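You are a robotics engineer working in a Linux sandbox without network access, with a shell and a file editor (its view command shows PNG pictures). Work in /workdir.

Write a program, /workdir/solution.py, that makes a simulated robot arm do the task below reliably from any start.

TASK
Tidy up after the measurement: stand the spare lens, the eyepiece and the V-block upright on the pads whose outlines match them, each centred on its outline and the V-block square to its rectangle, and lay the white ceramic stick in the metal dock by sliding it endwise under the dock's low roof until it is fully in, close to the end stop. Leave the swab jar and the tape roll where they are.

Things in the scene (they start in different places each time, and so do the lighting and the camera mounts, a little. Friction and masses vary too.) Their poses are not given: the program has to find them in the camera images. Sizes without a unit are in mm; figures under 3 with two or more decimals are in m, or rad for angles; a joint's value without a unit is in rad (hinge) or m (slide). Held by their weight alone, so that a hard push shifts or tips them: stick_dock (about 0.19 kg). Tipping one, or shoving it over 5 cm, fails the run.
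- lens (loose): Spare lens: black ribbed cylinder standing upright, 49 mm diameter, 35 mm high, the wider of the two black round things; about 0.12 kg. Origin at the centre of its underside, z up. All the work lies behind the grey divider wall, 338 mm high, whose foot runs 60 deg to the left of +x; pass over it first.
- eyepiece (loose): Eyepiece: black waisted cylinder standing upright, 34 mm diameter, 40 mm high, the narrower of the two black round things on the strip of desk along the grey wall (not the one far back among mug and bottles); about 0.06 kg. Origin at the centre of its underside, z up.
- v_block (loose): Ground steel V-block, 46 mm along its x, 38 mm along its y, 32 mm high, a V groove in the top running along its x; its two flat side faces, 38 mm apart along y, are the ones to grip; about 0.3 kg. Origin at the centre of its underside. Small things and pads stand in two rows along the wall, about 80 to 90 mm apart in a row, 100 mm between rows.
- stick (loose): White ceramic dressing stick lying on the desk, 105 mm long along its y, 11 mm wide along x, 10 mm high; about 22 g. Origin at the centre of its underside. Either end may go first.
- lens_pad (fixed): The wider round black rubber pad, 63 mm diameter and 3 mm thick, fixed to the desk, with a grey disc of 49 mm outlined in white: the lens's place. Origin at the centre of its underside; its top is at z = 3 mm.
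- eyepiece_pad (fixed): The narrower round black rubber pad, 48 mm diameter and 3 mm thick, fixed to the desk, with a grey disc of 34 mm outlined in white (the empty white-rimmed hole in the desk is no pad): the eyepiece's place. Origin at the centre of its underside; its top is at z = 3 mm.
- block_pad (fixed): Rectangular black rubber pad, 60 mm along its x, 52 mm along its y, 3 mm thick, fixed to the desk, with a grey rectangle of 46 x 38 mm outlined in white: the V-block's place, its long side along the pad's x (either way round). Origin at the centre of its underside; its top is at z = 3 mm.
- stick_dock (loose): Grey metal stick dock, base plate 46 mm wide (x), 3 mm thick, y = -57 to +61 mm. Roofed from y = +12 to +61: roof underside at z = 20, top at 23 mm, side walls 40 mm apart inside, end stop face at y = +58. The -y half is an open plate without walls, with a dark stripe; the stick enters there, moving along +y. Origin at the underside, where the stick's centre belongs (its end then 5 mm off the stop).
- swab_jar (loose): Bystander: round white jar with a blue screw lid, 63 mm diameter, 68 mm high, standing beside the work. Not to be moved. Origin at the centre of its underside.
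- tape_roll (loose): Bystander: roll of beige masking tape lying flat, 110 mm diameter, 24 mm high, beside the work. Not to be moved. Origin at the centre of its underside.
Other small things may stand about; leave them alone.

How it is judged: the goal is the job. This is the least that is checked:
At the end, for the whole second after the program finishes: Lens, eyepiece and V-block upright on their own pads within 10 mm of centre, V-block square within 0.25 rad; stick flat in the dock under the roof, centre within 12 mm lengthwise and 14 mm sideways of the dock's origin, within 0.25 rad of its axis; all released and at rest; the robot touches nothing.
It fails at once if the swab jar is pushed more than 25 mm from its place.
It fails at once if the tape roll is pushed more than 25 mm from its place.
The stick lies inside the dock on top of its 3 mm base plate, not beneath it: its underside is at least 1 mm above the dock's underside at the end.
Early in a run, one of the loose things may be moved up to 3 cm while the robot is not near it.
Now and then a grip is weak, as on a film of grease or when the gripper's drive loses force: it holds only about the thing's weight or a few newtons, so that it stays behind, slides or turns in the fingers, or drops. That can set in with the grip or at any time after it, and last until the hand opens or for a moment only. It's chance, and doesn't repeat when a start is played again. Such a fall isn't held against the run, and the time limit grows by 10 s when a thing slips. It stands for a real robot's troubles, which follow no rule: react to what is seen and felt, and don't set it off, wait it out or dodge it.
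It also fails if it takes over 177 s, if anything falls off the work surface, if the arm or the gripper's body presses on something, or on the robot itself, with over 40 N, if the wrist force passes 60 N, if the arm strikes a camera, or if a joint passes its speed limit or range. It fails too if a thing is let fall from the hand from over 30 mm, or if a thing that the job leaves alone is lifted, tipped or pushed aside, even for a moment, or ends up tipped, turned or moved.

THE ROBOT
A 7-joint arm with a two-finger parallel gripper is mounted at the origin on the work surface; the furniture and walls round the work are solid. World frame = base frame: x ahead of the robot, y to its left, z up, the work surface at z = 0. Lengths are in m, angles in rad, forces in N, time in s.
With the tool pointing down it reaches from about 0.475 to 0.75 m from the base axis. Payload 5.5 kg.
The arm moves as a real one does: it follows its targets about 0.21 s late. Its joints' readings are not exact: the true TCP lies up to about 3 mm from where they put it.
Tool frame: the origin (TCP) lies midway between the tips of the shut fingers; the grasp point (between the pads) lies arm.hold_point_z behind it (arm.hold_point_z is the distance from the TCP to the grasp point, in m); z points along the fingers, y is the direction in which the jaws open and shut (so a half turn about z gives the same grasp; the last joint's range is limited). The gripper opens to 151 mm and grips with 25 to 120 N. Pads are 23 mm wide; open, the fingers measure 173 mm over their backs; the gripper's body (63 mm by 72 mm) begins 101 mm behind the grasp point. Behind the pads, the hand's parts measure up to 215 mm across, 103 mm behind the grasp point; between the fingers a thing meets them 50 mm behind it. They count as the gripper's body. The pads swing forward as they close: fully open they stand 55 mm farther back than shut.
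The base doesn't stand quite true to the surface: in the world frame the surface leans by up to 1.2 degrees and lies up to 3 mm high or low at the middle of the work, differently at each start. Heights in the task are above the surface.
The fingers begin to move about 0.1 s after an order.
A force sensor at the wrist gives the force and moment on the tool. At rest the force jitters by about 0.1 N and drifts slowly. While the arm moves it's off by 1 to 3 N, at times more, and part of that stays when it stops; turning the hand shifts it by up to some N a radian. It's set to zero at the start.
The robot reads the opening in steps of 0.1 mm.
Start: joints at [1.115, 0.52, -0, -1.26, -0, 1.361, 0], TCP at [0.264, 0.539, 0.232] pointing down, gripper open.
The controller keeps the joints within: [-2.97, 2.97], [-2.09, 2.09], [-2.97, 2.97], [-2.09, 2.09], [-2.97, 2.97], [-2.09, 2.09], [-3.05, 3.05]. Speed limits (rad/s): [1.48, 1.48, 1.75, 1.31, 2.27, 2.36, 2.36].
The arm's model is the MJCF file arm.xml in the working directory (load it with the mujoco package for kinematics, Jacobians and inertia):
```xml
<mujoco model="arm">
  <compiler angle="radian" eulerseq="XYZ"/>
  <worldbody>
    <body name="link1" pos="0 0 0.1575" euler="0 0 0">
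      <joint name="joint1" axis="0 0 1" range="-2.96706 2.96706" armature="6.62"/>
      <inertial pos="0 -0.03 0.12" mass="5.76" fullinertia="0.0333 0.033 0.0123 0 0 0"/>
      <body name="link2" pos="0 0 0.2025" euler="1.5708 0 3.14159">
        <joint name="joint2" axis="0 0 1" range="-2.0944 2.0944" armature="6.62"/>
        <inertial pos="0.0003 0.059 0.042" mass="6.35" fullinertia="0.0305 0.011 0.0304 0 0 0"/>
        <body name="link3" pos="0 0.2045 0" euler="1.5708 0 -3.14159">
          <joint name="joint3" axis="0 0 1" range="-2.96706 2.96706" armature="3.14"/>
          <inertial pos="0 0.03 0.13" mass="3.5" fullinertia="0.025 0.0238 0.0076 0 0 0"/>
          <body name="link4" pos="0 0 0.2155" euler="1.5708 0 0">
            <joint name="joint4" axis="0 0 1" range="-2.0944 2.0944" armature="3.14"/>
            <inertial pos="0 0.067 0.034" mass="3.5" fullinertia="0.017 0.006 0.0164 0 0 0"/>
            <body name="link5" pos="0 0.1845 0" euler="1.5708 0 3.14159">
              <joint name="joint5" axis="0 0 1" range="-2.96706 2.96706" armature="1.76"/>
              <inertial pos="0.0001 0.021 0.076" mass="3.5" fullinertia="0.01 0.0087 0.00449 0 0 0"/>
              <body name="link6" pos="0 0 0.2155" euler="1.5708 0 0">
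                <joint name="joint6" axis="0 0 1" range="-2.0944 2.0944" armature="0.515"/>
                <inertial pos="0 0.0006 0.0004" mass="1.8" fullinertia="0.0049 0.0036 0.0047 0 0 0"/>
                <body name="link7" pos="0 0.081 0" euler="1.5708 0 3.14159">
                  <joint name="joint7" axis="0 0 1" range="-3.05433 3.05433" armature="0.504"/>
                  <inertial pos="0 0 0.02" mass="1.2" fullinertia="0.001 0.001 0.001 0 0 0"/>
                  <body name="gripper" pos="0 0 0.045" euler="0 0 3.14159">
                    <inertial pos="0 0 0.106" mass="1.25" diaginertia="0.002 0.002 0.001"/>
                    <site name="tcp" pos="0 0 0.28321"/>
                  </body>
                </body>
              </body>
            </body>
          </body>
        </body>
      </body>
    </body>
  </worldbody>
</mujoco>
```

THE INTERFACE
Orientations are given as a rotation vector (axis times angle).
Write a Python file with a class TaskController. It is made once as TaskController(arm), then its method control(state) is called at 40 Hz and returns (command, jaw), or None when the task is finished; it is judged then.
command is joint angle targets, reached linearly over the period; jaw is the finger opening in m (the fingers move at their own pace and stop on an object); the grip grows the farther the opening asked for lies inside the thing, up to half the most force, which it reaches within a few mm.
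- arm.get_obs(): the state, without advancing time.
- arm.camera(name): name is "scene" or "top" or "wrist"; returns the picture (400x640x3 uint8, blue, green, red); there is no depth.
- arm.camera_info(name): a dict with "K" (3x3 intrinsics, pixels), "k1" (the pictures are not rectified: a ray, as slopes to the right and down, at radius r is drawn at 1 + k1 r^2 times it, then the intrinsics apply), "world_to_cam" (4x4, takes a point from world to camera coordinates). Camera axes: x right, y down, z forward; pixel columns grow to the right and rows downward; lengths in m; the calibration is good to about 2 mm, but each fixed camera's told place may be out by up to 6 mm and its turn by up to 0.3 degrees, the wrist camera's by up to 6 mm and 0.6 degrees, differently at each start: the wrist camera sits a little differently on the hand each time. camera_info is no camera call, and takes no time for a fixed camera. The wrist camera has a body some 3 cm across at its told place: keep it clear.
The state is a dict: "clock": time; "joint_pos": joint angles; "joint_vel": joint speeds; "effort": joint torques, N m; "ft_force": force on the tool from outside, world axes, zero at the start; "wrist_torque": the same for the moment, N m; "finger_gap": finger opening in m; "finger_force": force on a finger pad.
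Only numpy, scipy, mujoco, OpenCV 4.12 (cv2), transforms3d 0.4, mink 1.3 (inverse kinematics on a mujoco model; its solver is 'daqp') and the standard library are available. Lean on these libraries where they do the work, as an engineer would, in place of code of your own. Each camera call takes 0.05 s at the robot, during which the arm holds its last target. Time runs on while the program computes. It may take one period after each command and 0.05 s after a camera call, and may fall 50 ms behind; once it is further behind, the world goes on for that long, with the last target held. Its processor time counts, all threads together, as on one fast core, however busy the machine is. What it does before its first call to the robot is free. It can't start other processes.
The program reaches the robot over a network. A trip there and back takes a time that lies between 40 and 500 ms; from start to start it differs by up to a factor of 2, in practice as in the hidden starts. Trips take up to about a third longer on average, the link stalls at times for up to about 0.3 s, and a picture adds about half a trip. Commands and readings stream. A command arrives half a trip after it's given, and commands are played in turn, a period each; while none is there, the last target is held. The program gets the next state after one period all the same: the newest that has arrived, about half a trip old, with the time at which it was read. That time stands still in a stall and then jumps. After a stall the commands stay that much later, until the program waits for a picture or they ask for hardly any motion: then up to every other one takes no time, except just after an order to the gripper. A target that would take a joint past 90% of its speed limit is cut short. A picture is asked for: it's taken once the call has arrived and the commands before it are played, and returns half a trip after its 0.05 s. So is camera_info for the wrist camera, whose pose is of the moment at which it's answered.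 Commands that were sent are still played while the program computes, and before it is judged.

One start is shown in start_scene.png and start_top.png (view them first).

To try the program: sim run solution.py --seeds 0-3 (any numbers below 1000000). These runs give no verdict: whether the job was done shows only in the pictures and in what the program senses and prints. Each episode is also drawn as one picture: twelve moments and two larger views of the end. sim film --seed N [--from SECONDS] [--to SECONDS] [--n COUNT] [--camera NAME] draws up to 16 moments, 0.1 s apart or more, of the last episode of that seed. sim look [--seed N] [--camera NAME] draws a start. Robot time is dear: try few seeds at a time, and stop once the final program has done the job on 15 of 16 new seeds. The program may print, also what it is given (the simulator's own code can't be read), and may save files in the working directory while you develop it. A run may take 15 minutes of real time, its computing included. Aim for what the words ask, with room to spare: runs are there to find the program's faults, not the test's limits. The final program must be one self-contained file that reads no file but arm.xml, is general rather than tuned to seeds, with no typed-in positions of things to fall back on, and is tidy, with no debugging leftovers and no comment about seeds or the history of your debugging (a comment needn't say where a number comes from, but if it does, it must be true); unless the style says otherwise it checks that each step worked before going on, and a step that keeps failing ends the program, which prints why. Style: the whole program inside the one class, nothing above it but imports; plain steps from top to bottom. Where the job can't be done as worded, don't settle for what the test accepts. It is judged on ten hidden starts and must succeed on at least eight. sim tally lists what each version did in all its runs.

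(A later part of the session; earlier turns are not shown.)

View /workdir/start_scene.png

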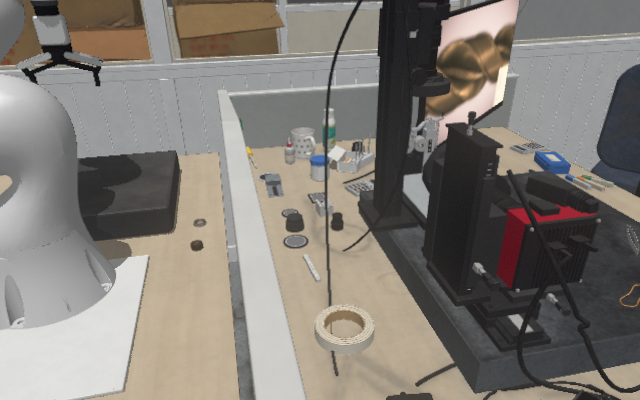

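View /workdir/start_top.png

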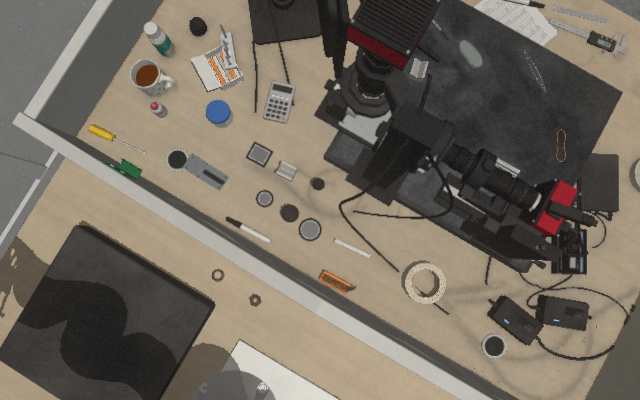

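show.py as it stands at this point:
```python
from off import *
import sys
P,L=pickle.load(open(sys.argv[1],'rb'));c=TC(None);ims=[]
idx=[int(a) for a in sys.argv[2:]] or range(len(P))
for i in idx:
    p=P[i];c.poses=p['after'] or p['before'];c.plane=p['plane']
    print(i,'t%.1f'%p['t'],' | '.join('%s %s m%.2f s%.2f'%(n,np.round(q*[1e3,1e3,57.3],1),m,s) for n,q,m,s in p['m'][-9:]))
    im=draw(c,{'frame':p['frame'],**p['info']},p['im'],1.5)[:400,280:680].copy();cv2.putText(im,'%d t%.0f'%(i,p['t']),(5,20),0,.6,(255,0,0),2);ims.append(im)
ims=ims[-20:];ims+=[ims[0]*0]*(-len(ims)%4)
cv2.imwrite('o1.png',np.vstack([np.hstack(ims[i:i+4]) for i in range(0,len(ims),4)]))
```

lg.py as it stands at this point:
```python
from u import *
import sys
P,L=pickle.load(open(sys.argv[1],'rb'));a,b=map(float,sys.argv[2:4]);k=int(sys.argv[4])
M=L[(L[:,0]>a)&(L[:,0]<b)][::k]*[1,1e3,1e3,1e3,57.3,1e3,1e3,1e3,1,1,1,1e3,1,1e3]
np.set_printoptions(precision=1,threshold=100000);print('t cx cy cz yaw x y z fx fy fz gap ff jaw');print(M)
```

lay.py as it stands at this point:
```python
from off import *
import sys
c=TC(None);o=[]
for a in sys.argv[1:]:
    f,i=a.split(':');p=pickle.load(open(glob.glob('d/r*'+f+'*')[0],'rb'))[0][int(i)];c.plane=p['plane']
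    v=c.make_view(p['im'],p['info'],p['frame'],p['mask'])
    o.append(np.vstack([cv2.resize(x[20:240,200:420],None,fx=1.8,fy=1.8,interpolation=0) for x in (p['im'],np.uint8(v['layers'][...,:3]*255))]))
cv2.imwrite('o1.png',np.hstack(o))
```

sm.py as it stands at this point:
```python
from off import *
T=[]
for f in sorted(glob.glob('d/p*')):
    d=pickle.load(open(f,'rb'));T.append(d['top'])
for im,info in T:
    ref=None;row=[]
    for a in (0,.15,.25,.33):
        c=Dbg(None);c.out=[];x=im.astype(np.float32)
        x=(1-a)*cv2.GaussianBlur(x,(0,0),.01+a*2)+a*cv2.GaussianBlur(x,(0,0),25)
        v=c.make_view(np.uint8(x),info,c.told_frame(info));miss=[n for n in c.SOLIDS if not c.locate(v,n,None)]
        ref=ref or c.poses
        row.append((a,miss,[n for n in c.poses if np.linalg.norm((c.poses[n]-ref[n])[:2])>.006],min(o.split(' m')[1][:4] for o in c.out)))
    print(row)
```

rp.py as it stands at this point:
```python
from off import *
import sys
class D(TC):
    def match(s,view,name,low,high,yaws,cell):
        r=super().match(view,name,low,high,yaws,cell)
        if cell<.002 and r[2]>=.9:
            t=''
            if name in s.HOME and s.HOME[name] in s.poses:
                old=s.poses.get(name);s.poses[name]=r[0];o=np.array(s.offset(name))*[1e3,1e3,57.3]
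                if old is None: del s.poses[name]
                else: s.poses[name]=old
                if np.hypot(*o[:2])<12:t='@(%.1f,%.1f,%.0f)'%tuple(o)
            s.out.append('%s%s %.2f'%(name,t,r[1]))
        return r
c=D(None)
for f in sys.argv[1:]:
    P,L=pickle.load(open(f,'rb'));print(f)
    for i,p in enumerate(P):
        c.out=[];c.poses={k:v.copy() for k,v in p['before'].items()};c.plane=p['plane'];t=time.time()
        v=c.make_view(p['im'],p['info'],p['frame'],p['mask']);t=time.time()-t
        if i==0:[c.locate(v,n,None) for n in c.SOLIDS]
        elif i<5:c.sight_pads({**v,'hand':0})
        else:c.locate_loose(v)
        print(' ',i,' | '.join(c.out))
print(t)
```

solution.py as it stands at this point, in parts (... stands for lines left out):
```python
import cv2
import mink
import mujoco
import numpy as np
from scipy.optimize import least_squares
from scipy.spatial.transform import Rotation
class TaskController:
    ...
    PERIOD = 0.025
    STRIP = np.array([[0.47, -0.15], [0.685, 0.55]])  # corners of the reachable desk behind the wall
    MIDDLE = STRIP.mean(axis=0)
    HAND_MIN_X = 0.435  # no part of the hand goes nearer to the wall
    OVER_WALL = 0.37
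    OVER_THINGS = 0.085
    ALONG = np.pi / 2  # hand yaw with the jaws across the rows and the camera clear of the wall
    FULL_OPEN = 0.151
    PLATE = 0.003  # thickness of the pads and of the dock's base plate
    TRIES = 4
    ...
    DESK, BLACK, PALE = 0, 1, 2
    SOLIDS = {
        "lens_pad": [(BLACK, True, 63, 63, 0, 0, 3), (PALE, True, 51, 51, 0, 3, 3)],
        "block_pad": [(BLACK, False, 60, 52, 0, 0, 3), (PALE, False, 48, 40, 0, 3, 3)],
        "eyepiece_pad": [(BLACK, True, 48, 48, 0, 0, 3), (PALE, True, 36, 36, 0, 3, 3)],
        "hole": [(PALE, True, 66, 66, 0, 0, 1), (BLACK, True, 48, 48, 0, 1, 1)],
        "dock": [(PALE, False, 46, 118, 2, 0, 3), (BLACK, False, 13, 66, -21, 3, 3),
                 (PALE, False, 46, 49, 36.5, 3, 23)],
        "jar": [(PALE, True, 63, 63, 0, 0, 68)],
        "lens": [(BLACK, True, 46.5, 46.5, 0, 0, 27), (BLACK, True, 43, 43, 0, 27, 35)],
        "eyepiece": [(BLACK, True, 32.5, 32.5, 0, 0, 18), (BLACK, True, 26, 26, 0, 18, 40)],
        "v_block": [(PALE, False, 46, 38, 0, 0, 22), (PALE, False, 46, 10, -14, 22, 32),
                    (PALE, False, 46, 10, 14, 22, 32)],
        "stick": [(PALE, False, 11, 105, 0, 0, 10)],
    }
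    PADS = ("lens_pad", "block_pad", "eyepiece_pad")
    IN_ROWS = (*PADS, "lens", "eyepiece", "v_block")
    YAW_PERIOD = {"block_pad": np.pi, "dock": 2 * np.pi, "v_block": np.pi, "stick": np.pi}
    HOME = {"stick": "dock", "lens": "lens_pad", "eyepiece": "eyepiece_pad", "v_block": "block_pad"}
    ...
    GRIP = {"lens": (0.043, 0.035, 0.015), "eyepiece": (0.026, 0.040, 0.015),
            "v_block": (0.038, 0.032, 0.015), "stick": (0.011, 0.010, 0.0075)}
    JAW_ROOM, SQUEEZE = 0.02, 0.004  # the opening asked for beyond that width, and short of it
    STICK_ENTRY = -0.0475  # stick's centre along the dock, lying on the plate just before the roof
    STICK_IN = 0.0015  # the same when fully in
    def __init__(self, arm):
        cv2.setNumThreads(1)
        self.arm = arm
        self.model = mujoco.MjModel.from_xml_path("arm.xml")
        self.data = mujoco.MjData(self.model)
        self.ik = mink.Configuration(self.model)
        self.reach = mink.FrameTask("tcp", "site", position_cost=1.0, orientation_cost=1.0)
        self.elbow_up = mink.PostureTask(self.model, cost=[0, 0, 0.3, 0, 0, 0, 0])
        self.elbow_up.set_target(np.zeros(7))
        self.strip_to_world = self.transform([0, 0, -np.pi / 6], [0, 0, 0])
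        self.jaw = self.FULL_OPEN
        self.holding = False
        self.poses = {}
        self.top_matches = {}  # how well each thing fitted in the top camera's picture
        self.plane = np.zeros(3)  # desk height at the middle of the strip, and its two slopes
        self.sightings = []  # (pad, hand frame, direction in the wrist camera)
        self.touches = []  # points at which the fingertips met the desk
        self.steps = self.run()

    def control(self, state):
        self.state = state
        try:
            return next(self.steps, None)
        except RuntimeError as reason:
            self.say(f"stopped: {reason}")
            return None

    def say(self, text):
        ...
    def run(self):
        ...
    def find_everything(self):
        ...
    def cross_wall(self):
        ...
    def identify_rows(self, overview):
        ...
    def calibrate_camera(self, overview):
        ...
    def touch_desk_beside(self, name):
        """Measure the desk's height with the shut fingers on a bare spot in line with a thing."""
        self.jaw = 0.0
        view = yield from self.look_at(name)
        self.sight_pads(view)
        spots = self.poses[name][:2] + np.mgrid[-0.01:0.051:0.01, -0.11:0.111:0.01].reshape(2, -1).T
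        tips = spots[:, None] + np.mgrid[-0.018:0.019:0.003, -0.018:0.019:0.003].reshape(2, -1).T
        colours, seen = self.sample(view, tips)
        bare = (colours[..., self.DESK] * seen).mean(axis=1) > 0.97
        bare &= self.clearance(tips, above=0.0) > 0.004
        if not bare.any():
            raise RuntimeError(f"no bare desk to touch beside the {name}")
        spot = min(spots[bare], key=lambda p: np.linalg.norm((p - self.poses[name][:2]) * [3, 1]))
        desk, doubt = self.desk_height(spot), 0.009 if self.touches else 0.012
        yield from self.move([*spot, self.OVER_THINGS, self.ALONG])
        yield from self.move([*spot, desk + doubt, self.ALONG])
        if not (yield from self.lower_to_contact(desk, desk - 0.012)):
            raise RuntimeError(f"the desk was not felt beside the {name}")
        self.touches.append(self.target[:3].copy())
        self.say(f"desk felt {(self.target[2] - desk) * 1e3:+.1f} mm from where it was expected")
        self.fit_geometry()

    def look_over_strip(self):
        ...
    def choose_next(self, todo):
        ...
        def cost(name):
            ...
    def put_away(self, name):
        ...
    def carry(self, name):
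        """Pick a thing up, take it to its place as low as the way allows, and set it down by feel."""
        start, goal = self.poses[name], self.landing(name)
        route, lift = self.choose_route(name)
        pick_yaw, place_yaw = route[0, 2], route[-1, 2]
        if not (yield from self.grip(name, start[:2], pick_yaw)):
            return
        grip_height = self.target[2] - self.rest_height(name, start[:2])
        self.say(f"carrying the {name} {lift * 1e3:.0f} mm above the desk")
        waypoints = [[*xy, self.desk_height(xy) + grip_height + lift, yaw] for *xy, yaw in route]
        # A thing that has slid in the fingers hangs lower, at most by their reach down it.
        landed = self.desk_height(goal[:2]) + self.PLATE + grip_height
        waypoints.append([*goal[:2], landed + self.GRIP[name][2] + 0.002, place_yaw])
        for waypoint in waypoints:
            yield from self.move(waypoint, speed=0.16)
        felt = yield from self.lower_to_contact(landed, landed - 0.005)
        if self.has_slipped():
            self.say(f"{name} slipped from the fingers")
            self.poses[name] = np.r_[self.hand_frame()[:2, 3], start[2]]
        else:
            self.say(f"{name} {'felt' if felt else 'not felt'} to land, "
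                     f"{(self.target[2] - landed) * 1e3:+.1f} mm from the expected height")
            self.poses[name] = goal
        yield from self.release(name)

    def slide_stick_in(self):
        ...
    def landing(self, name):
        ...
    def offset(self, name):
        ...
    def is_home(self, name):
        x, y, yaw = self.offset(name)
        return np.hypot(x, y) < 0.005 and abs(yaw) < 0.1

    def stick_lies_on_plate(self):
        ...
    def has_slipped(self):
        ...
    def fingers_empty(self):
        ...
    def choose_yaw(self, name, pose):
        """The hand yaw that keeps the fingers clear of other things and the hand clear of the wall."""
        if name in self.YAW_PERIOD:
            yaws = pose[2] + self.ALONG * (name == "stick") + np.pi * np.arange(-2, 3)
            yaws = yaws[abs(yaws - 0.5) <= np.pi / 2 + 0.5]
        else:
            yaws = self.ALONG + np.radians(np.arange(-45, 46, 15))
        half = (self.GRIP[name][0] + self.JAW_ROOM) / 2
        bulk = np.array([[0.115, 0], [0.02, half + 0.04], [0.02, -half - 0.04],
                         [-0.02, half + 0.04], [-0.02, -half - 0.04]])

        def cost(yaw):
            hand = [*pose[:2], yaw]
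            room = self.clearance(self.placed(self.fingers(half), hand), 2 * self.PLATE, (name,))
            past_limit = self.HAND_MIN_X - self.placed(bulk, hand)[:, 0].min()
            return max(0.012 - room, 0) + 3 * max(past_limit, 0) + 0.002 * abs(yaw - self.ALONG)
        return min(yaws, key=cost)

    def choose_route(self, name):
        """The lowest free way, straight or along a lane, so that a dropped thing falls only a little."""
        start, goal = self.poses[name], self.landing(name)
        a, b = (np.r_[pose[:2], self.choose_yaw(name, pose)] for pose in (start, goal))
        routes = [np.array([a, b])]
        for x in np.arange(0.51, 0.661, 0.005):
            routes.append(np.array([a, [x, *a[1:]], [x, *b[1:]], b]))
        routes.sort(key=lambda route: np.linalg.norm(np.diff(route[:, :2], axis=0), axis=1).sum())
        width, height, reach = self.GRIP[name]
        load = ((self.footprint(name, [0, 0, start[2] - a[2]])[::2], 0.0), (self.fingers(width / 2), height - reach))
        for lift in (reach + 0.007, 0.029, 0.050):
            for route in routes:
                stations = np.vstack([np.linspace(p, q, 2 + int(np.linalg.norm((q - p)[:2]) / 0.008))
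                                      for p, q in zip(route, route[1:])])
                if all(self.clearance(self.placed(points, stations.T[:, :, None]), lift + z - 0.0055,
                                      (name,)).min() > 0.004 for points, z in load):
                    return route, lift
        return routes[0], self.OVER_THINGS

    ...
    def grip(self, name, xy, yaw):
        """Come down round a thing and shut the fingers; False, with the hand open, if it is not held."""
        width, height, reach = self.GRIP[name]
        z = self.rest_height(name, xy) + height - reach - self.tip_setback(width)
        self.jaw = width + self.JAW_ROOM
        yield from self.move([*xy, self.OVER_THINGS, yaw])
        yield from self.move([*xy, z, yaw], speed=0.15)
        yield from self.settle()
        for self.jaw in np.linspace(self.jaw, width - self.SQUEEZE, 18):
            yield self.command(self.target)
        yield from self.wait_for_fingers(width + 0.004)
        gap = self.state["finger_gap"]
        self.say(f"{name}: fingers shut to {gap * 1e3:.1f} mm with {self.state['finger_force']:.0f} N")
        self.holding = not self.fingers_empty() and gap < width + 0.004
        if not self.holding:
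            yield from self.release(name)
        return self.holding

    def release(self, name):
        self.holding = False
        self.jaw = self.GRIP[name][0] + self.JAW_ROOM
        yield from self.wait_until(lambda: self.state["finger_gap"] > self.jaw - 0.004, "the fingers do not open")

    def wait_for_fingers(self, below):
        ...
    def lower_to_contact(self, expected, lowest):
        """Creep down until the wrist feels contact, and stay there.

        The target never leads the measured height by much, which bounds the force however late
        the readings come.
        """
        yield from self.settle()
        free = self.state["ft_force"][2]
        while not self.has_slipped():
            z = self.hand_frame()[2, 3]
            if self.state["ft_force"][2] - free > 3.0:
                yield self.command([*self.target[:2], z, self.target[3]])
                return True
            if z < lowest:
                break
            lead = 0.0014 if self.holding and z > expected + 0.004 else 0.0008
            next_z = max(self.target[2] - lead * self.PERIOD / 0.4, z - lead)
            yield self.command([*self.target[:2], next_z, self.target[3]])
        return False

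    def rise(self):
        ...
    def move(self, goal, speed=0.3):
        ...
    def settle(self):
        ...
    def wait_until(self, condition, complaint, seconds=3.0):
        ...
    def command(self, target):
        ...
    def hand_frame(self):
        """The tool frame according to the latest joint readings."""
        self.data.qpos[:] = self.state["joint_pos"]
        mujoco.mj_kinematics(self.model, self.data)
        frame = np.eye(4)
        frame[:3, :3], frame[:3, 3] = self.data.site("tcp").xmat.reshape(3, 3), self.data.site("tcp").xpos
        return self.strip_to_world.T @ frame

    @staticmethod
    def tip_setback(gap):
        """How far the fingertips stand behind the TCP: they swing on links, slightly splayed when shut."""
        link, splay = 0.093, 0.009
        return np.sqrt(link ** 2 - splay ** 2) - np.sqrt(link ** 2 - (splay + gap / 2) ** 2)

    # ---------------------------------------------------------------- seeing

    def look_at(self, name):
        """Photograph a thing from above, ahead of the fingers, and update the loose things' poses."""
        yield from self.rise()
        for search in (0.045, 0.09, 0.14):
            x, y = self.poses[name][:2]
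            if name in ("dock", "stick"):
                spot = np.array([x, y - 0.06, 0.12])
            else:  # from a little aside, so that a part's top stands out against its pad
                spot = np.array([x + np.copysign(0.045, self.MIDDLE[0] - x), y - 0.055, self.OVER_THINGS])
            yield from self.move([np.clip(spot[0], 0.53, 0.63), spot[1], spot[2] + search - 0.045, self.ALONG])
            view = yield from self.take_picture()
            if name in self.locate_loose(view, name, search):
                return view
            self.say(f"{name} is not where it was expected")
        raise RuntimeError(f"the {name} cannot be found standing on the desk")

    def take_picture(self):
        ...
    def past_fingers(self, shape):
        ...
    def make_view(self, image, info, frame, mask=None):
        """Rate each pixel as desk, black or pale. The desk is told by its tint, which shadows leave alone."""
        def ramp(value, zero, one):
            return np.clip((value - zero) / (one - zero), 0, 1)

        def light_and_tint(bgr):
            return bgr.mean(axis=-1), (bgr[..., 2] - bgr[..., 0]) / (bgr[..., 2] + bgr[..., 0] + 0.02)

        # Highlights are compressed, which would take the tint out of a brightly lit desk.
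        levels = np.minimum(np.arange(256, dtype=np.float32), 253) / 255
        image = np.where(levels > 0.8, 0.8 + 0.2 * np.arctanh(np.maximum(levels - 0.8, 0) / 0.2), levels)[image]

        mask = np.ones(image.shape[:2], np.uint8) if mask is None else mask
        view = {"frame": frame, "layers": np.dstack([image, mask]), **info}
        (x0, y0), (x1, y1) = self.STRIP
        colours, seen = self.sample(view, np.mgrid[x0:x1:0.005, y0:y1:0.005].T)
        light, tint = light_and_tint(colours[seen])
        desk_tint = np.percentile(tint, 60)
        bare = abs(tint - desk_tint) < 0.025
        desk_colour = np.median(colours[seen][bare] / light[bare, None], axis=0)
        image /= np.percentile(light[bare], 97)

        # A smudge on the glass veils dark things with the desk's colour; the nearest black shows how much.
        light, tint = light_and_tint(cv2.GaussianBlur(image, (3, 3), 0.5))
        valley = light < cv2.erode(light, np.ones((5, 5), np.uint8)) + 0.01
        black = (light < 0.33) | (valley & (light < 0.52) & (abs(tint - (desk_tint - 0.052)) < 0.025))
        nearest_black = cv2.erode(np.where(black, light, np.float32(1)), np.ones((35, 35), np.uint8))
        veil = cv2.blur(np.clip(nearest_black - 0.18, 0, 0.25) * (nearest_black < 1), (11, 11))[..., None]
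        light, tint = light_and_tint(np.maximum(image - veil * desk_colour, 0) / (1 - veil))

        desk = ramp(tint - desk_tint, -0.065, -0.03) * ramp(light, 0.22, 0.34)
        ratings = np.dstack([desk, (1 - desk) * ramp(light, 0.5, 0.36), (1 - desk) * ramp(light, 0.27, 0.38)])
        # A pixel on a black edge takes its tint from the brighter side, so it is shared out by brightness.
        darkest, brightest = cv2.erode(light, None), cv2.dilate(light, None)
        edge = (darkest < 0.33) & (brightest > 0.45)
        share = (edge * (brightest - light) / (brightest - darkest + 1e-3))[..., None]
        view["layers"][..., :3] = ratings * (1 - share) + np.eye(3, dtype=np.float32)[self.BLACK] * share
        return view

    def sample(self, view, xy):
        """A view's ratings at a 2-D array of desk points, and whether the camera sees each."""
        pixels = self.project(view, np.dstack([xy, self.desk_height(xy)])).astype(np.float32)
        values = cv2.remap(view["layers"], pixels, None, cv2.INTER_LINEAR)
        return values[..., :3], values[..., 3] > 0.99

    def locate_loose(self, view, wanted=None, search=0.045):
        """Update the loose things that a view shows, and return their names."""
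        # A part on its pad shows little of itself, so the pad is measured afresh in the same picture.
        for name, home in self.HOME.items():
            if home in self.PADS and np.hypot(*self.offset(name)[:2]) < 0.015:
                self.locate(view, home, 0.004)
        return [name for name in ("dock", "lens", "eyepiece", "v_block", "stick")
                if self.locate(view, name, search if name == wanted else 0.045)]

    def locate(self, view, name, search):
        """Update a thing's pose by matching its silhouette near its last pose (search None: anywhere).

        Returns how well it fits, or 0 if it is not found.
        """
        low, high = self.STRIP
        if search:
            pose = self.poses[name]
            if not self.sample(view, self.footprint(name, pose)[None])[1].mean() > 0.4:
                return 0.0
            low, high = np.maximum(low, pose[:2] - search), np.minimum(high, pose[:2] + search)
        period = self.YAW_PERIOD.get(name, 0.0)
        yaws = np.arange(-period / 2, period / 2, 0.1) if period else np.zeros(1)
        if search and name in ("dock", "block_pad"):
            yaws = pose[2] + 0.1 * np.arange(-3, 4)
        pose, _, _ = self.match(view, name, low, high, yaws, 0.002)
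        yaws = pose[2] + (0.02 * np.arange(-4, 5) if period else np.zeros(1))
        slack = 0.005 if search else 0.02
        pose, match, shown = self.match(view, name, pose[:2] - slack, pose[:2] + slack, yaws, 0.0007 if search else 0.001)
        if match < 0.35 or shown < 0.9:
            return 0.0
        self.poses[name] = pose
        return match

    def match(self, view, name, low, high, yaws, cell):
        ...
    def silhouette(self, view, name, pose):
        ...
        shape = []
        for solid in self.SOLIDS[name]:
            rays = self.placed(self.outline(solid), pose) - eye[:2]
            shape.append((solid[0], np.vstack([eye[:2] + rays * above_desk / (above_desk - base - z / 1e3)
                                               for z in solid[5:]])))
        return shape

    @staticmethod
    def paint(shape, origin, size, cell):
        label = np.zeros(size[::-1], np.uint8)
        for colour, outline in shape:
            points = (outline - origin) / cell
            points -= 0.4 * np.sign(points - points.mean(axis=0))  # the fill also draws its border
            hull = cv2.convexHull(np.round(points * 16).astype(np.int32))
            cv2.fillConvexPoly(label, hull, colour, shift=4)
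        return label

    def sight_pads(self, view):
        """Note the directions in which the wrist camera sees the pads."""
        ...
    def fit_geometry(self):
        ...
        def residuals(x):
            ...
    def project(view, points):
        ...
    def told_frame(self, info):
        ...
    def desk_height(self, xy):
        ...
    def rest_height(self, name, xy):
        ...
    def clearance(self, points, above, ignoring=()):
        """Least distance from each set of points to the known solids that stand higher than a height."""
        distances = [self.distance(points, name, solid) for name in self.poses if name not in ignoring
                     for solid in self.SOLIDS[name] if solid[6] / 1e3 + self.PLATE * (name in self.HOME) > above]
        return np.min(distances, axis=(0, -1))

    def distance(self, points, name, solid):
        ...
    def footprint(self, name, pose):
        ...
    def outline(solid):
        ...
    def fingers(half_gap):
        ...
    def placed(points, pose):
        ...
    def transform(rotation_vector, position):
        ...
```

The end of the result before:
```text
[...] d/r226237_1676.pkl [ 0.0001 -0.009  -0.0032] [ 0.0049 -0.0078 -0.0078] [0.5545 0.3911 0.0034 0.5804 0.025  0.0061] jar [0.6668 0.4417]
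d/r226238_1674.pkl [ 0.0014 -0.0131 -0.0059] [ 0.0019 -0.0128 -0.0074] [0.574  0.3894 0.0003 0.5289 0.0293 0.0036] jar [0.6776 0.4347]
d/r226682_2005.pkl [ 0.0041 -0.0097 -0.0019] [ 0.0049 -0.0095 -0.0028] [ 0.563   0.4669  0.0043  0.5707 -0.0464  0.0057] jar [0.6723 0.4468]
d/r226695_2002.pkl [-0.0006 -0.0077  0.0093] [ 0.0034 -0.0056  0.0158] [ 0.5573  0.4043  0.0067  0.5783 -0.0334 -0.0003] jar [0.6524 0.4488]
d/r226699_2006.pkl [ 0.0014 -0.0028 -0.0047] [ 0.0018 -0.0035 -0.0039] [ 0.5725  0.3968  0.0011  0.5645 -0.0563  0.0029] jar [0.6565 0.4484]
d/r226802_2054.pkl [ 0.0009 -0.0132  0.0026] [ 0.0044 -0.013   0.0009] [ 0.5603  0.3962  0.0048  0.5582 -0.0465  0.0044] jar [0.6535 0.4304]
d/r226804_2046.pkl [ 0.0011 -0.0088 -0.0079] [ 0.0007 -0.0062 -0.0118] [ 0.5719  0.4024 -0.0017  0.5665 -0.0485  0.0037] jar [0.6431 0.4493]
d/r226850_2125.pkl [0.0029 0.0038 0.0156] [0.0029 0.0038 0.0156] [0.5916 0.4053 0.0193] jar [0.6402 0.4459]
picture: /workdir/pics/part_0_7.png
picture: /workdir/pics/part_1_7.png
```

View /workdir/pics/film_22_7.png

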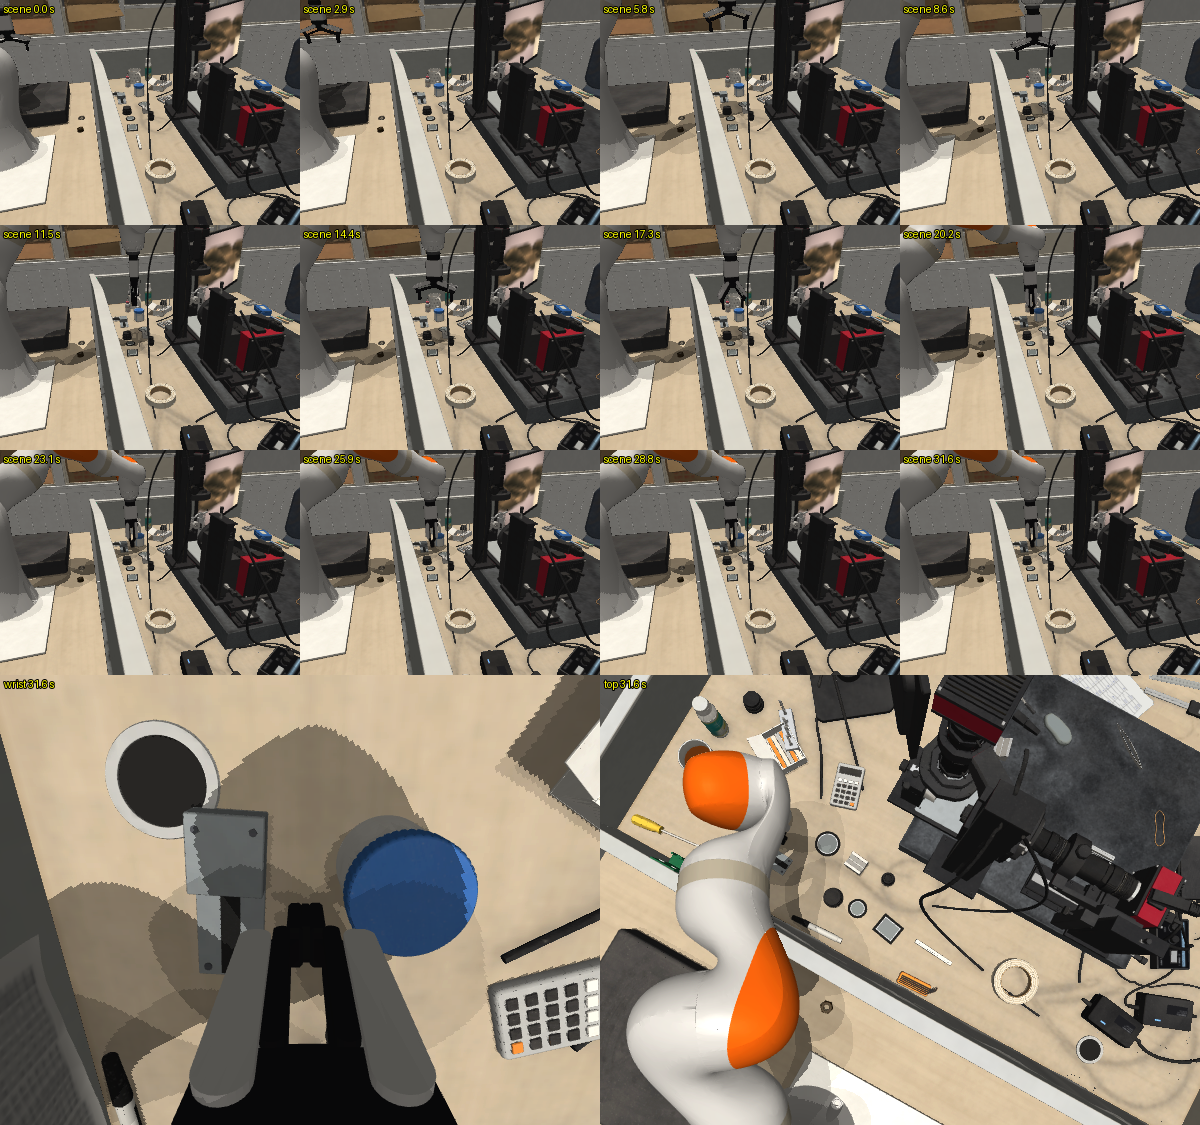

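```bash
cd /workdir; python - <<'E'
s=open('solution.py').read()
def rep(a,b):
    global s
    assert s.count(a)==1,a
    s=s.replace(a,b)
rep('''        bare &= self.clearance(tips, above=0.0) > 0.004
''','''        bare &= self.clearance(tips, above=0.0) > 0.004
        bare &= self.clearance(spots[:, None] + self.knuckles(0.0)[:, ::-1], self.KNUCKLE_HEIGHT) > 0.012
''')
rep('''    PLATE =''','''    KNUCKLE_HEIGHT = 0.045  # above the fingertips; from there up the hand is much wider
    PLATE =''')
rep('''        bulk = np.array([[0.115, 0], [0.02, half + 0.04], [0.02, -half - 0.04],
                         [-0.02, half + 0.04], [-0.02, -half - 0.04]])
''','''        bulk = np.vstack([self.knuckles(half), self.mount[:2, 3] + [0.02, 0]])
''')
rep('''            room = self.clearance(self.placed(self.fingers(half), hand), 2 * self.PLATE, (name,))
''','''            room = min(self.clearance(self.placed(self.fingers(half), hand), 2 * self.PLATE, (name,)),
                       self.clearance(self.placed(self.knuckles(half), hand), self.KNUCKLE_HEIGHT, (name,)))
''')
rep('''        load = ((self.footprint(name, [0, 0, start[2] - a[2]])[::2], 0.0), (self.fingers(width / 2), height - reach))
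''','''        load = ((self.footprint(name, [0, 0, start[2] - a[2]])[::2], 0.0),
                (self.fingers(width / 2), height - reach),
                (self.knuckles(width / 2), height - reach + self.KNUCKLE_HEIGHT))
''')
rep('''        return np.min(distances, axis=(0, -1))
''','''        return np.min(distances, axis=(0, -1)) if distances else np.ones(points.shape[:-2])
''')
rep('''    @staticmethod
    def placed''','''    @staticmethod
    def knuckles(half_gap):
        """The same for the links above the fingers."""
        return np.array([[x, side * (half_gap + 0.04)] for x in (-0.028, 0, 0.028) for side in (-1, -0.5, 0.5, 1)])

    @staticmethod
    def placed''')
rep('''        while not self.has_slipped():
            z = self.hand_frame()[2, 3]
''','''        mark, since = np.inf, self.state["clock"]
        while not self.has_slipped():
            z = self.hand_frame()[2, 3]
            if z < mark - 0.0005:
                mark, since = z, self.state["clock"]
''')
rep('''            if z < lowest:
''','''            if z < lowest or self.state["clock"] > since + 3.0:
''')
rep('''"""Creep down until the wrist feels contact, and stay there.''','''"""Creep down until the wrist feels contact, and stay there; False if it feels none.''')
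rep('np.copysign(0.045','np.copysign(0.06');rep('np.hypot(x, y) < 0.005 ','np.hypot(x, y) < 0.0055 ')
open('solution.py','w').write(s)
E
cat > droptail.py <<'E'

Base2=TaskController
class TaskController(Base2):
    """Development only: lets the eyepiece and the stick go once in mid-carry."""
    dropped=(); n=0; cur=None
    def carry(s,name):
        s.cur=name; yield from super().carry(name); s.cur=None
    def control(s,st):
        r=super().control(st)
        if r and s.holding and s.cur in ('eyepiece','stick') and s.cur not in s.dropped:
            a,b=s.poses[s.cur][:2],s.landing(s.cur)[:2]
            if np.linalg.norm(s.target[:2]-a)>.55*np.linalg.norm(b-a): s.dropped+=(s.cur,); s.n=8; s.say('TEST DROP')
        if r and s.n: s.n-=1; return r[0],r[1]+.012
        return r
E
cat solution.py devtail.py droptail.py > devdrop.py; sim run devdrop.py --seeds 7,9,11 | grep -v -E "carrying the (lens|eyepiece|v_block) 22|stick 14 mm|drawn|felt to"
```

```text
seed 7: ran (94.27 s, 4.05 s of it while the program computed)
  peaks (forces smoothed over 0.04 s; joint_speed as a share of its limit): {'wrist_N': 18.93, 'joint_speed': 0.65}
  printed:
      15.8 s  camera calibrated on 12 sightings, misfit 0.1 mm
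      26.6 s  desk felt +3.6 mm from where it was expected
      40.0 s  desk felt -0.7 mm from where it was expected
      49.4 s  v_block: fingers shut to 37.2 mm with 18 N
      51.1 s  v_block slipped from the fingers
      57.6 s  v_block: fingers shut to 35.6 mm with 54 N
      70.9 s  v_block at (-0.8, -0.4) mm, +0.01 rad from the block_pad
      81.2 s  stick: fingers shut to 8.0 mm with 31 N
      84.2 s  TEST DROP
      85.7 s  stick slipped from the fingers
      88.8 s  stick is not where it was expected
      90.7 s  stick is not where it was expected
      92.7 s  stick is not where it was expected
      92.7 s  stopped: the stick cannot be found standing on the desk
    d/r226999_2253.pkl
seed 9: ran (132.74 s, 4.97 s of it while the program computed)
  peaks (forces smoothed over 0.04 s; joint_speed as a share of its limit): {'wrist_N': 20.91, 'joint_speed': 0.65}
  printed:
      15.8 s  camera calibrated on 12 sightings, misfit 0.1 mm
      30.0 s  desk felt -1.1 mm from where it was expected
      42.5 s  desk felt +1.0 mm from where it was expected
      51.8 s  lens: fingers shut to 40.4 mm with 46 N
      64.3 s  lens at (-1.9, -0.3) mm, +0.00 rad from the lens_pad
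      69.7 s  eyepiece: fingers shut to 23.9 mm with 60 N
      70.6 s  TEST DROP
      71.9 s  eyepiece slipped from the fingers
      78.1 s  eyepiece: fingers shut to 24.0 mm with 60 N
      90.2 s  eyepiece at (-0.0, +0.0) mm, +0.00 rad from the eyepiece_pad
      95.7 s  v_block: fingers shut to 35.6 mm with 54 N
      95.7 s  carrying the v_block 29 mm above the desk
     109.9 s  v_block at (-0.2, -0.3) mm, -0.01 rad from the block_pad
     119.3 s  stick: fingers shut to 8.0 mm with 31 N
     122.1 s  TEST DROP
     123.7 s  stick slipped from the fingers
     126.8 s  stick is not where it was expected
     128.8 s  stick is not where it was expected
     130.9 s  stick is not where it was expected
     130.9 s  stopped: the stick cannot be found standing on the desk
    d/r227040_2255.pkl
seed 11: ran (86.38 s, 4.1 s of it while the program computed)
  peaks (forces smoothed over 0.04 s; joint_speed as a share of its limit): {'wrist_N': 16.51, 'joint_speed': 0.65}
  printed:
      14.6 s  camera calibrated on 12 sightings, misfit 0.1 mm
      26.2 s  desk felt -0.4 mm from where it was expected
      37.1 s  desk felt +1.4 mm from where it was expected
      46.1 s  v_block: fingers shut to 37.3 mm with 16 N
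      47.4 s  v_block slipped from the fingers
      53.4 s  v_block: fingers shut to 35.6 mm with 54 N
      64.9 s  v_block at (-1.4, -0.5) mm, -0.00 rad from the block_pad
      74.4 s  stick: fingers shut to 8.0 mm with 31 N
      77.4 s  TEST DROP
      78.8 s  stick slipped from the fingers
      81.5 s  stick is not where it was expected
      83.1 s  stick is not where it was expected
      84.8 s  stick is not where it was expected
      84.8 s  stopped: the stick cannot be found standing on the desk
    d/r226991_2254.pkl
3 run
```

```bash
cd /workdir; python show.py d/r226999_2253.pkl 13 14 15 | cut -c1-300; cp o1.png o2.png; python show.py d/r227040_2255.pkl 17 18 19 | cut -c1-300;  python -c "
import cv2,numpy as np;cv2.imwrite('o1.png',np.vstack([cv2.imread('o2.png'),cv2.imread('o1.png')]))"; python lg.py d/r226999_2253.pkl 84 85.8 4
```

View /workdir/o1.png

```text
13 t88.8 lens [529.1 224.6   0. ] m0.95 s0.98 | stick [580.8 222.3  -0. ] m-0.43 s0.75
14 t90.7 lens [528.8 224.4   0. ] m0.96 s1.00 | stick [579.4 176.2  -2.2] m0.47 s0.47
15 t92.7 lens [528.5 224.6   0. ] m0.95 s1.00 | stick [578.1 166.2  -3.1] m0.86 s0.52
17 t126.8 lens_pad [634.2 218.4   0. ] m0.69 s0.96 | block_pad [628.5 296.3 -78.8] m0.81 s1.00 | lens [632.8 218.4   0. ] m0.78 s0.91 | v_block [628.1 297.1 -79.4] m0.91 s1.00 | stick [567.6 222.3  -1.1] m-0.40 s0.77
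18 t128.8 lens_pad [634.1 218.4   0. ] m0.75 s1.00 | block_pad [628.1 296.3 -78.9] m0.78 s1.00 | lens [632.5 218.6   0. ] m0.75 s1.00 | v_block [628.1 297.1 -79.4] m0.87 s1.00 | stick [565.7 176.2  -2.2] m0.50 s0.49
19 t130.9 lens_pad [633.5 218.5   0. ] m0.73 s1.00 | eyepiece_pad [524.7 152.    0. ] m0.71 s0.35 | block_pad [627.4 296.3 -79.2] m0.77 s1.00 | dock [521.2 402.1  -4. ] m0.95 s0.33 | lens [631.9 218.7   0. ] m0.74 s1.00 | eyepiece [525.  151.4   0. ] m0.85 s0.15 | v_block [628.1 297.1 -79.2] m0.85 s
t cx cy cz yaw x y z fx fy fz gap ff jaw
[[ 84.  580.  141.5  20.9  86.1 580.3  62.1  19.3  -0.4  -0.6  -0.1   7.8  29.1   7. ]
 [ 84.1 580.  157.5  21.2  86.1 580.3  76.6  19.6  -0.1  -1.3  -0.5   7.8  29.1   7. ]
 [ 84.2 580.  173.5  21.6  86.1 580.3  91.3  19.9   0.   -0.2  -0.6   7.8  29.1   7. ]
 [ 84.3 580.  189.3  21.9  86.1 580.3 104.9  20.2  -0.1   0.5  -0.    7.8  29.1   7. ]
 [ 84.4 580.  205.   22.2  86.1 580.3 120.1  20.5  -0.5  -0.8  -0.6   7.8  29.1   7. ]
 [ 84.5 580.  220.4  22.5  86.1 580.3 138.4  20.9   0.2  -0.4  -0.6   7.8  29.1   7. ]
 [ 84.6 580.  235.4  22.8  86.2 580.4 154.2  21.2   0.5  -0.6  -0.4   8.5  24.    7. ]
 [ 84.7 580.  250.   23.1  86.2 580.4 166.1  21.4  -0.6  -0.    0.3  18.4   0.    7. ]
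 [ 84.8 580.  264.   23.4  86.2 580.4 185.9  21.8   0.1  -1.   -0.7  18.4   0.    7. ]
 [ 84.9 580.  274.1  23.6  86.2 580.4 200.3  22.1   0.6  -0.8  -0.5   7.3   0.    7. ]
 [ 85.  580.  274.1  23.6  86.2 580.4 215.7  22.4  -0.1  -0.4   0.    7.    0.    7. ]
 [ 85.1 580.  274.1  23.6  86.2 580.4 232.   22.7   0.7  -0.8  -0.1   7.    0.    7. ]
 [ 85.2 580.  274.1  23.6  86.2 580.3 245.4  23.    0.1  -0.6  -0.7   7.    0.    7. ]
 [ 85.3 580.  274.1  23.6  86.2 580.3 259.   23.3   0.6   0.7  -0.1   7.    0.    7. ]
 [ 85.4 580.  274.1  23.6  86.2 580.1 268.   23.4   0.3   0.2   0.4   7.    0.    7. ]
 [ 85.5 580.  274.1  23.6  86.2 580.  271.1  23.5   0.3  -0.    0.2   7.    0.    7. ]
 [ 85.6 580.  274.1  23.6  86.2 580.  272.9  23.5   0.2  -0.4   0.2   7.    0.    7. ]
 [ 85.7 580.  274.1  23.6  86.2 580.  273.7  23.6   0.2  -0.4   0.2   7.    0.    7. ]]
```

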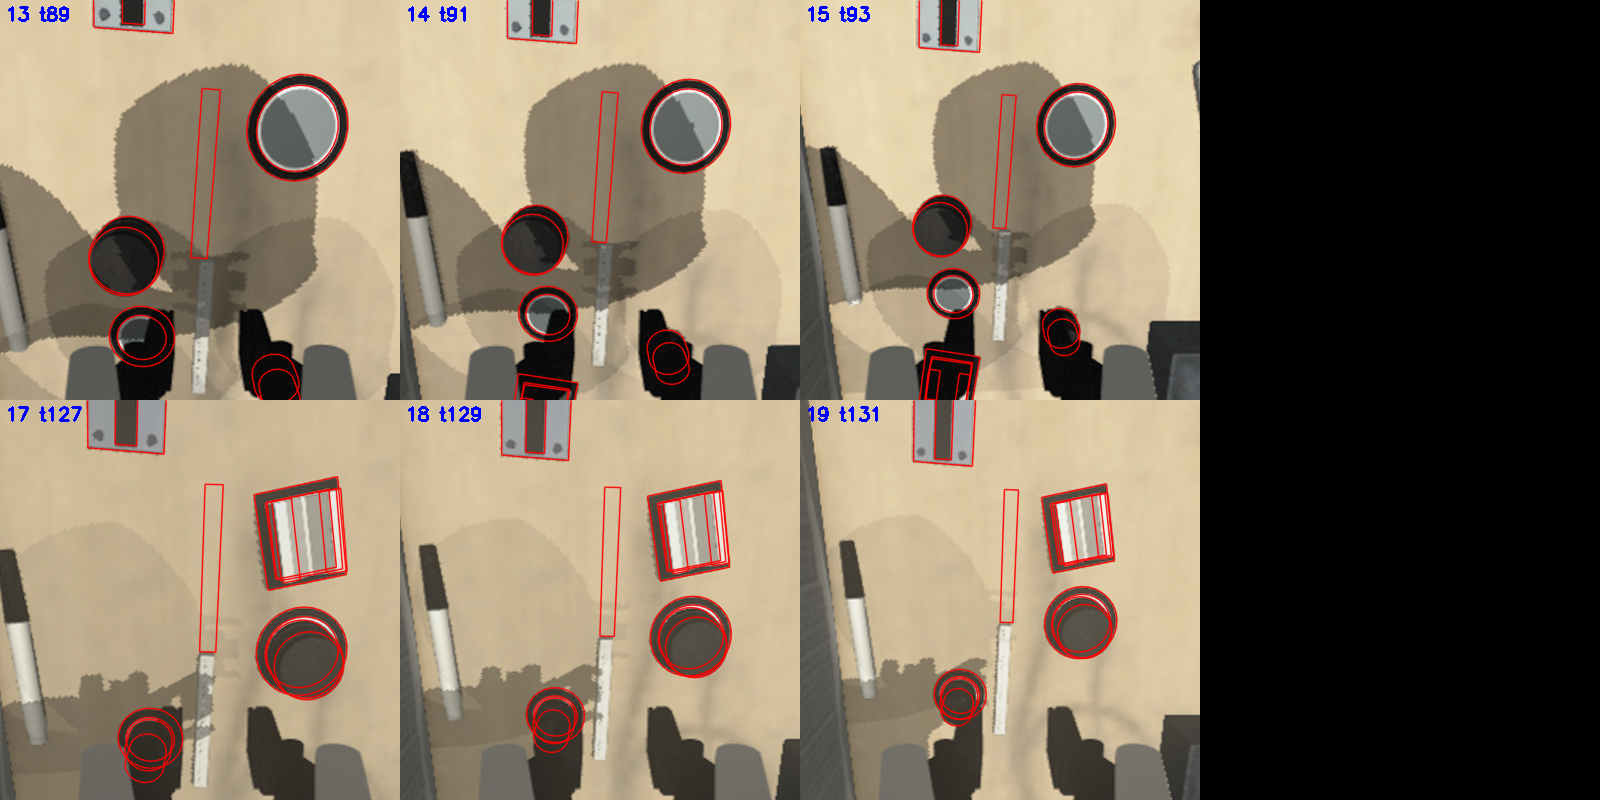

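```bash
cd /workdir; python lay.py 2253:13 2253:14 2054:11 1394:8; cp o1.png o2.png; python - <<'E'
s=open('solution.py').read()
def rep(a,b):
    global s
    assert s.count(a)==1,a
    s=s.replace(a,b)
rep('''        self.state = state
        try:''','''        self.state = state
        if self.holding and state["finger_force"] > 1.0:
            self.last_felt = self.hand_frame()[:2, 3]
        try:''')
rep('''        self.holding = False
        self.poses''','''        self.holding = False
        self.last_felt = None  # where the fingers last felt the thing between them
        self.poses''')
rep('np.r_[self.hand_frame()[:2, 3], start[2]]','np.r_[self.last_felt, start[2]]')
rep('''        self.holding = not self.fingers_empty() and gap < width + 0.004
''','''        self.holding, self.last_felt = not self.fingers_empty() and gap < width + 0.004, xy
''')
rep('for search in (0.045, 0.09, 0.14):','for higher in (0.0, 0.0, 0.08, 0.15):')
rep('spot[2] + search - 0.045','spot[2] + higher')
rep('''            if name in self.locate_loose(view, name, search):
                return view
            self.say(f"{name} is not where it was expected")
''','''            if name in self.locate_loose(view):
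                return view
            self.say(f"{name} is not where it was expected")
            self.locate(view, name, 0.15, least_shown=0.3)
''')
rep('view, wanted=None, search=0.045):','view):')
rep('''"stick")
                if self.locate(view, name, search if name == wanted else 0.045)]''','''"stick") if self.locate(view, name, 0.045)]''')
rep('def locate(self, view, name, search):','def locate(self, view, name, search, least_shown=0.9):')
rep('shown < 0.9','shown < least_shown')
rep('''        veil = cv2.blur''','''        veil = cv2.blur''')
rep('''        valley = light < cv2.erode(light, np.ones((5, 5), np.uint8)) + 0.01
        black = (light < 0.33) | (valley & (light < 0.52) & (abs(tint - (desk_tint - 0.052)) < 0.025))
''','''        greyness = desk_tint - cv2.blur(tint, (3, 3))
        valley = light < cv2.erode(light, np.ones((5, 5), np.uint8)) + 0.01
        black = (light < 0.2) | ((greyness > 0.03) & ((light < 0.33) | (valley & (light < 0.52) & (greyness < 0.077))))
''')
rep('''        desk = ramp(tint - desk_tint, -0.065, -0.03) * ramp(light, 0.22, 0.34)
''','''        tint = np.where(light < 0.4, cv2.medianBlur(tint, 3), tint)  # it is noisy in the dark
        desk = ramp(tint - desk_tint, -0.065, -0.03) * ramp(light, 0.17, 0.27)
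''')
open('solution.py','w').write(s)
E
python lay.py 2253:13 2253:14 2054:11 1394:8;python -c "
import cv2,numpy as np;a=cv2.imread('o1.png');cv2.imwrite('o1.png',np.vstack([cv2.imread('o2.png'),a[len(a)//2:]]))"; python sm.py | cut -c1-150;  python rp.py d/r224962_1394.pkl d/r226[2-8]* d/r2269* d/r227* | sed 's/_pad/P/g' | grep -E "^d|[a-z)] (-|0\.[0-6])" | grep -E "^d|(lens|eyepiece|v_block|stick|dock|jar)(@[^ ]*)? (-|0\.[0-6])"
```

View /workdir/o1.png

```text
[(0, [], [], '0.76'), (0.15, [], [], '0.65'), (0.25, [], [], '0.54'), (0.33, [], ['lens_pad', 'block_pad', 'eyepiece_pad', 'v_block'], '0.48')]
[(0, [], [], '0.76'), (0.15, [], [], '0.75'), (0.25, [], ['eyepiece_pad'], '0.42'), (0.33, [], ['lens_pad', 'eyepiece_pad', 'v_block'], '0.39')]
[(0, [], [], '0.73'), (0.15, [], [], '0.69'), (0.25, [], ['eyepiece_pad'], '0.51'), (0.33, [], ['lens_pad', 'block_pad', 'eyepiece_pad', 'v_block'], '
[(0, [], [], '0.77'), (0.15, [], [], '0.77'), (0.25, [], [], '0.60'), (0.33, [], ['block_pad', 'eyepiece_pad', 'v_block'], '0.35')]
[(0, [], [], '0.75'), (0.15, [], [], '0.75'), (0.25, [], [], '0.66'), (0.33, ['lens'], ['block_pad', 'eyepiece_pad', 'v_block'], '0.35')]
[(0, [], [], '0.77'), (0.15, [], [], '0.77'), (0.25, [], [], '0.72'), (0.33, [], ['eyepiece_pad'], '0.40')]
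d/r224962_1394.pkl
  7 lens 0.81 | eyepiece 0.67 | v_block 0.89
d/r226214_1673.pkl
  14 lensP 0.72 | blockP 0.77 | lens@(-0.1,1.1,0) 0.91 | v_block@(0.7,0.1,0) 0.61
  15 lensP 0.74 | blockP 0.77 | lens@(-0.3,0.8,0) 0.85 | v_block@(1.4,0.2,0) 0.43
  16 lensP 0.70 | blockP 0.76 | lens@(-0.7,1.6,0) 0.82 | v_block@(1.3,0.4,-0) 0.15
d/r226225_1672.pkl
  18 lensP 0.71 | eyepieceP 0.71 | blockP 0.65 | lens@(0.1,-0.2,0) 0.83 | eyepiece@(0.2,-0.0,0) 0.94 | v_block@(-0.1,1.5,1) 0.68
d/r226237_1676.pkl
  13 lensP 0.52 | eyepieceP 0.75 | blockP 0.71 | lens@(-2.2,1.0,0) 0.65 | eyepiece@(0.9,1.2,0) 0.87 | v_block@(1.2,0.2,0) 0.60
  18 lensP 0.60 | eyepieceP 0.51 | blockP 0.64 | dock 0.84 | lens@(-1.7,0.9,0) 0.66 | eyepiece@(0.5,0.7,0) 0.60 | v_block@(0.8,-1.0,-0) 0.69
d/r226238_1674.pkl
  7 lens 0.84 | eyepiece 0.69 | v_block 0.88
d/r226682_2005.pkl
d/r226695_2002.pkl
d/r226699_2006.pkl
d/r226802_2054.pkl
d/r226804_2046.pkl
  18 lensP 0.65 | eyepieceP 0.56 | blockP 0.67 | lens@(-2.2,0.6,0) 0.81 | eyepiece@(-0.2,-0.5,0) 0.64 | v_block@(-0.7,1.5,-0) 0.67
d/r226850_2125.pkl
d/r226991_2254.pkl
  14 lens 0.92 | stick 0.04
  15 lens 0.91 | stick 0.09
d/r226999_2253.pkl
  14 lens 0.95 | stick -0.95
  15 lens 0.94 | stick -0.94
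d/r227040_2255.pkl
  18 lensP 0.71 | blockP 0.74 | lens@(-1.5,0.2,0) 0.76 | v_block@(-0.8,0.1,-0) 0.87 | stick -0.19
  19 lensP 0.68 | blockP 0.63 | lens@(-1.6,0.0,0) 0.75 | v_block@(-0.7,0.8,-0) 0.85 | stick -0.11
```

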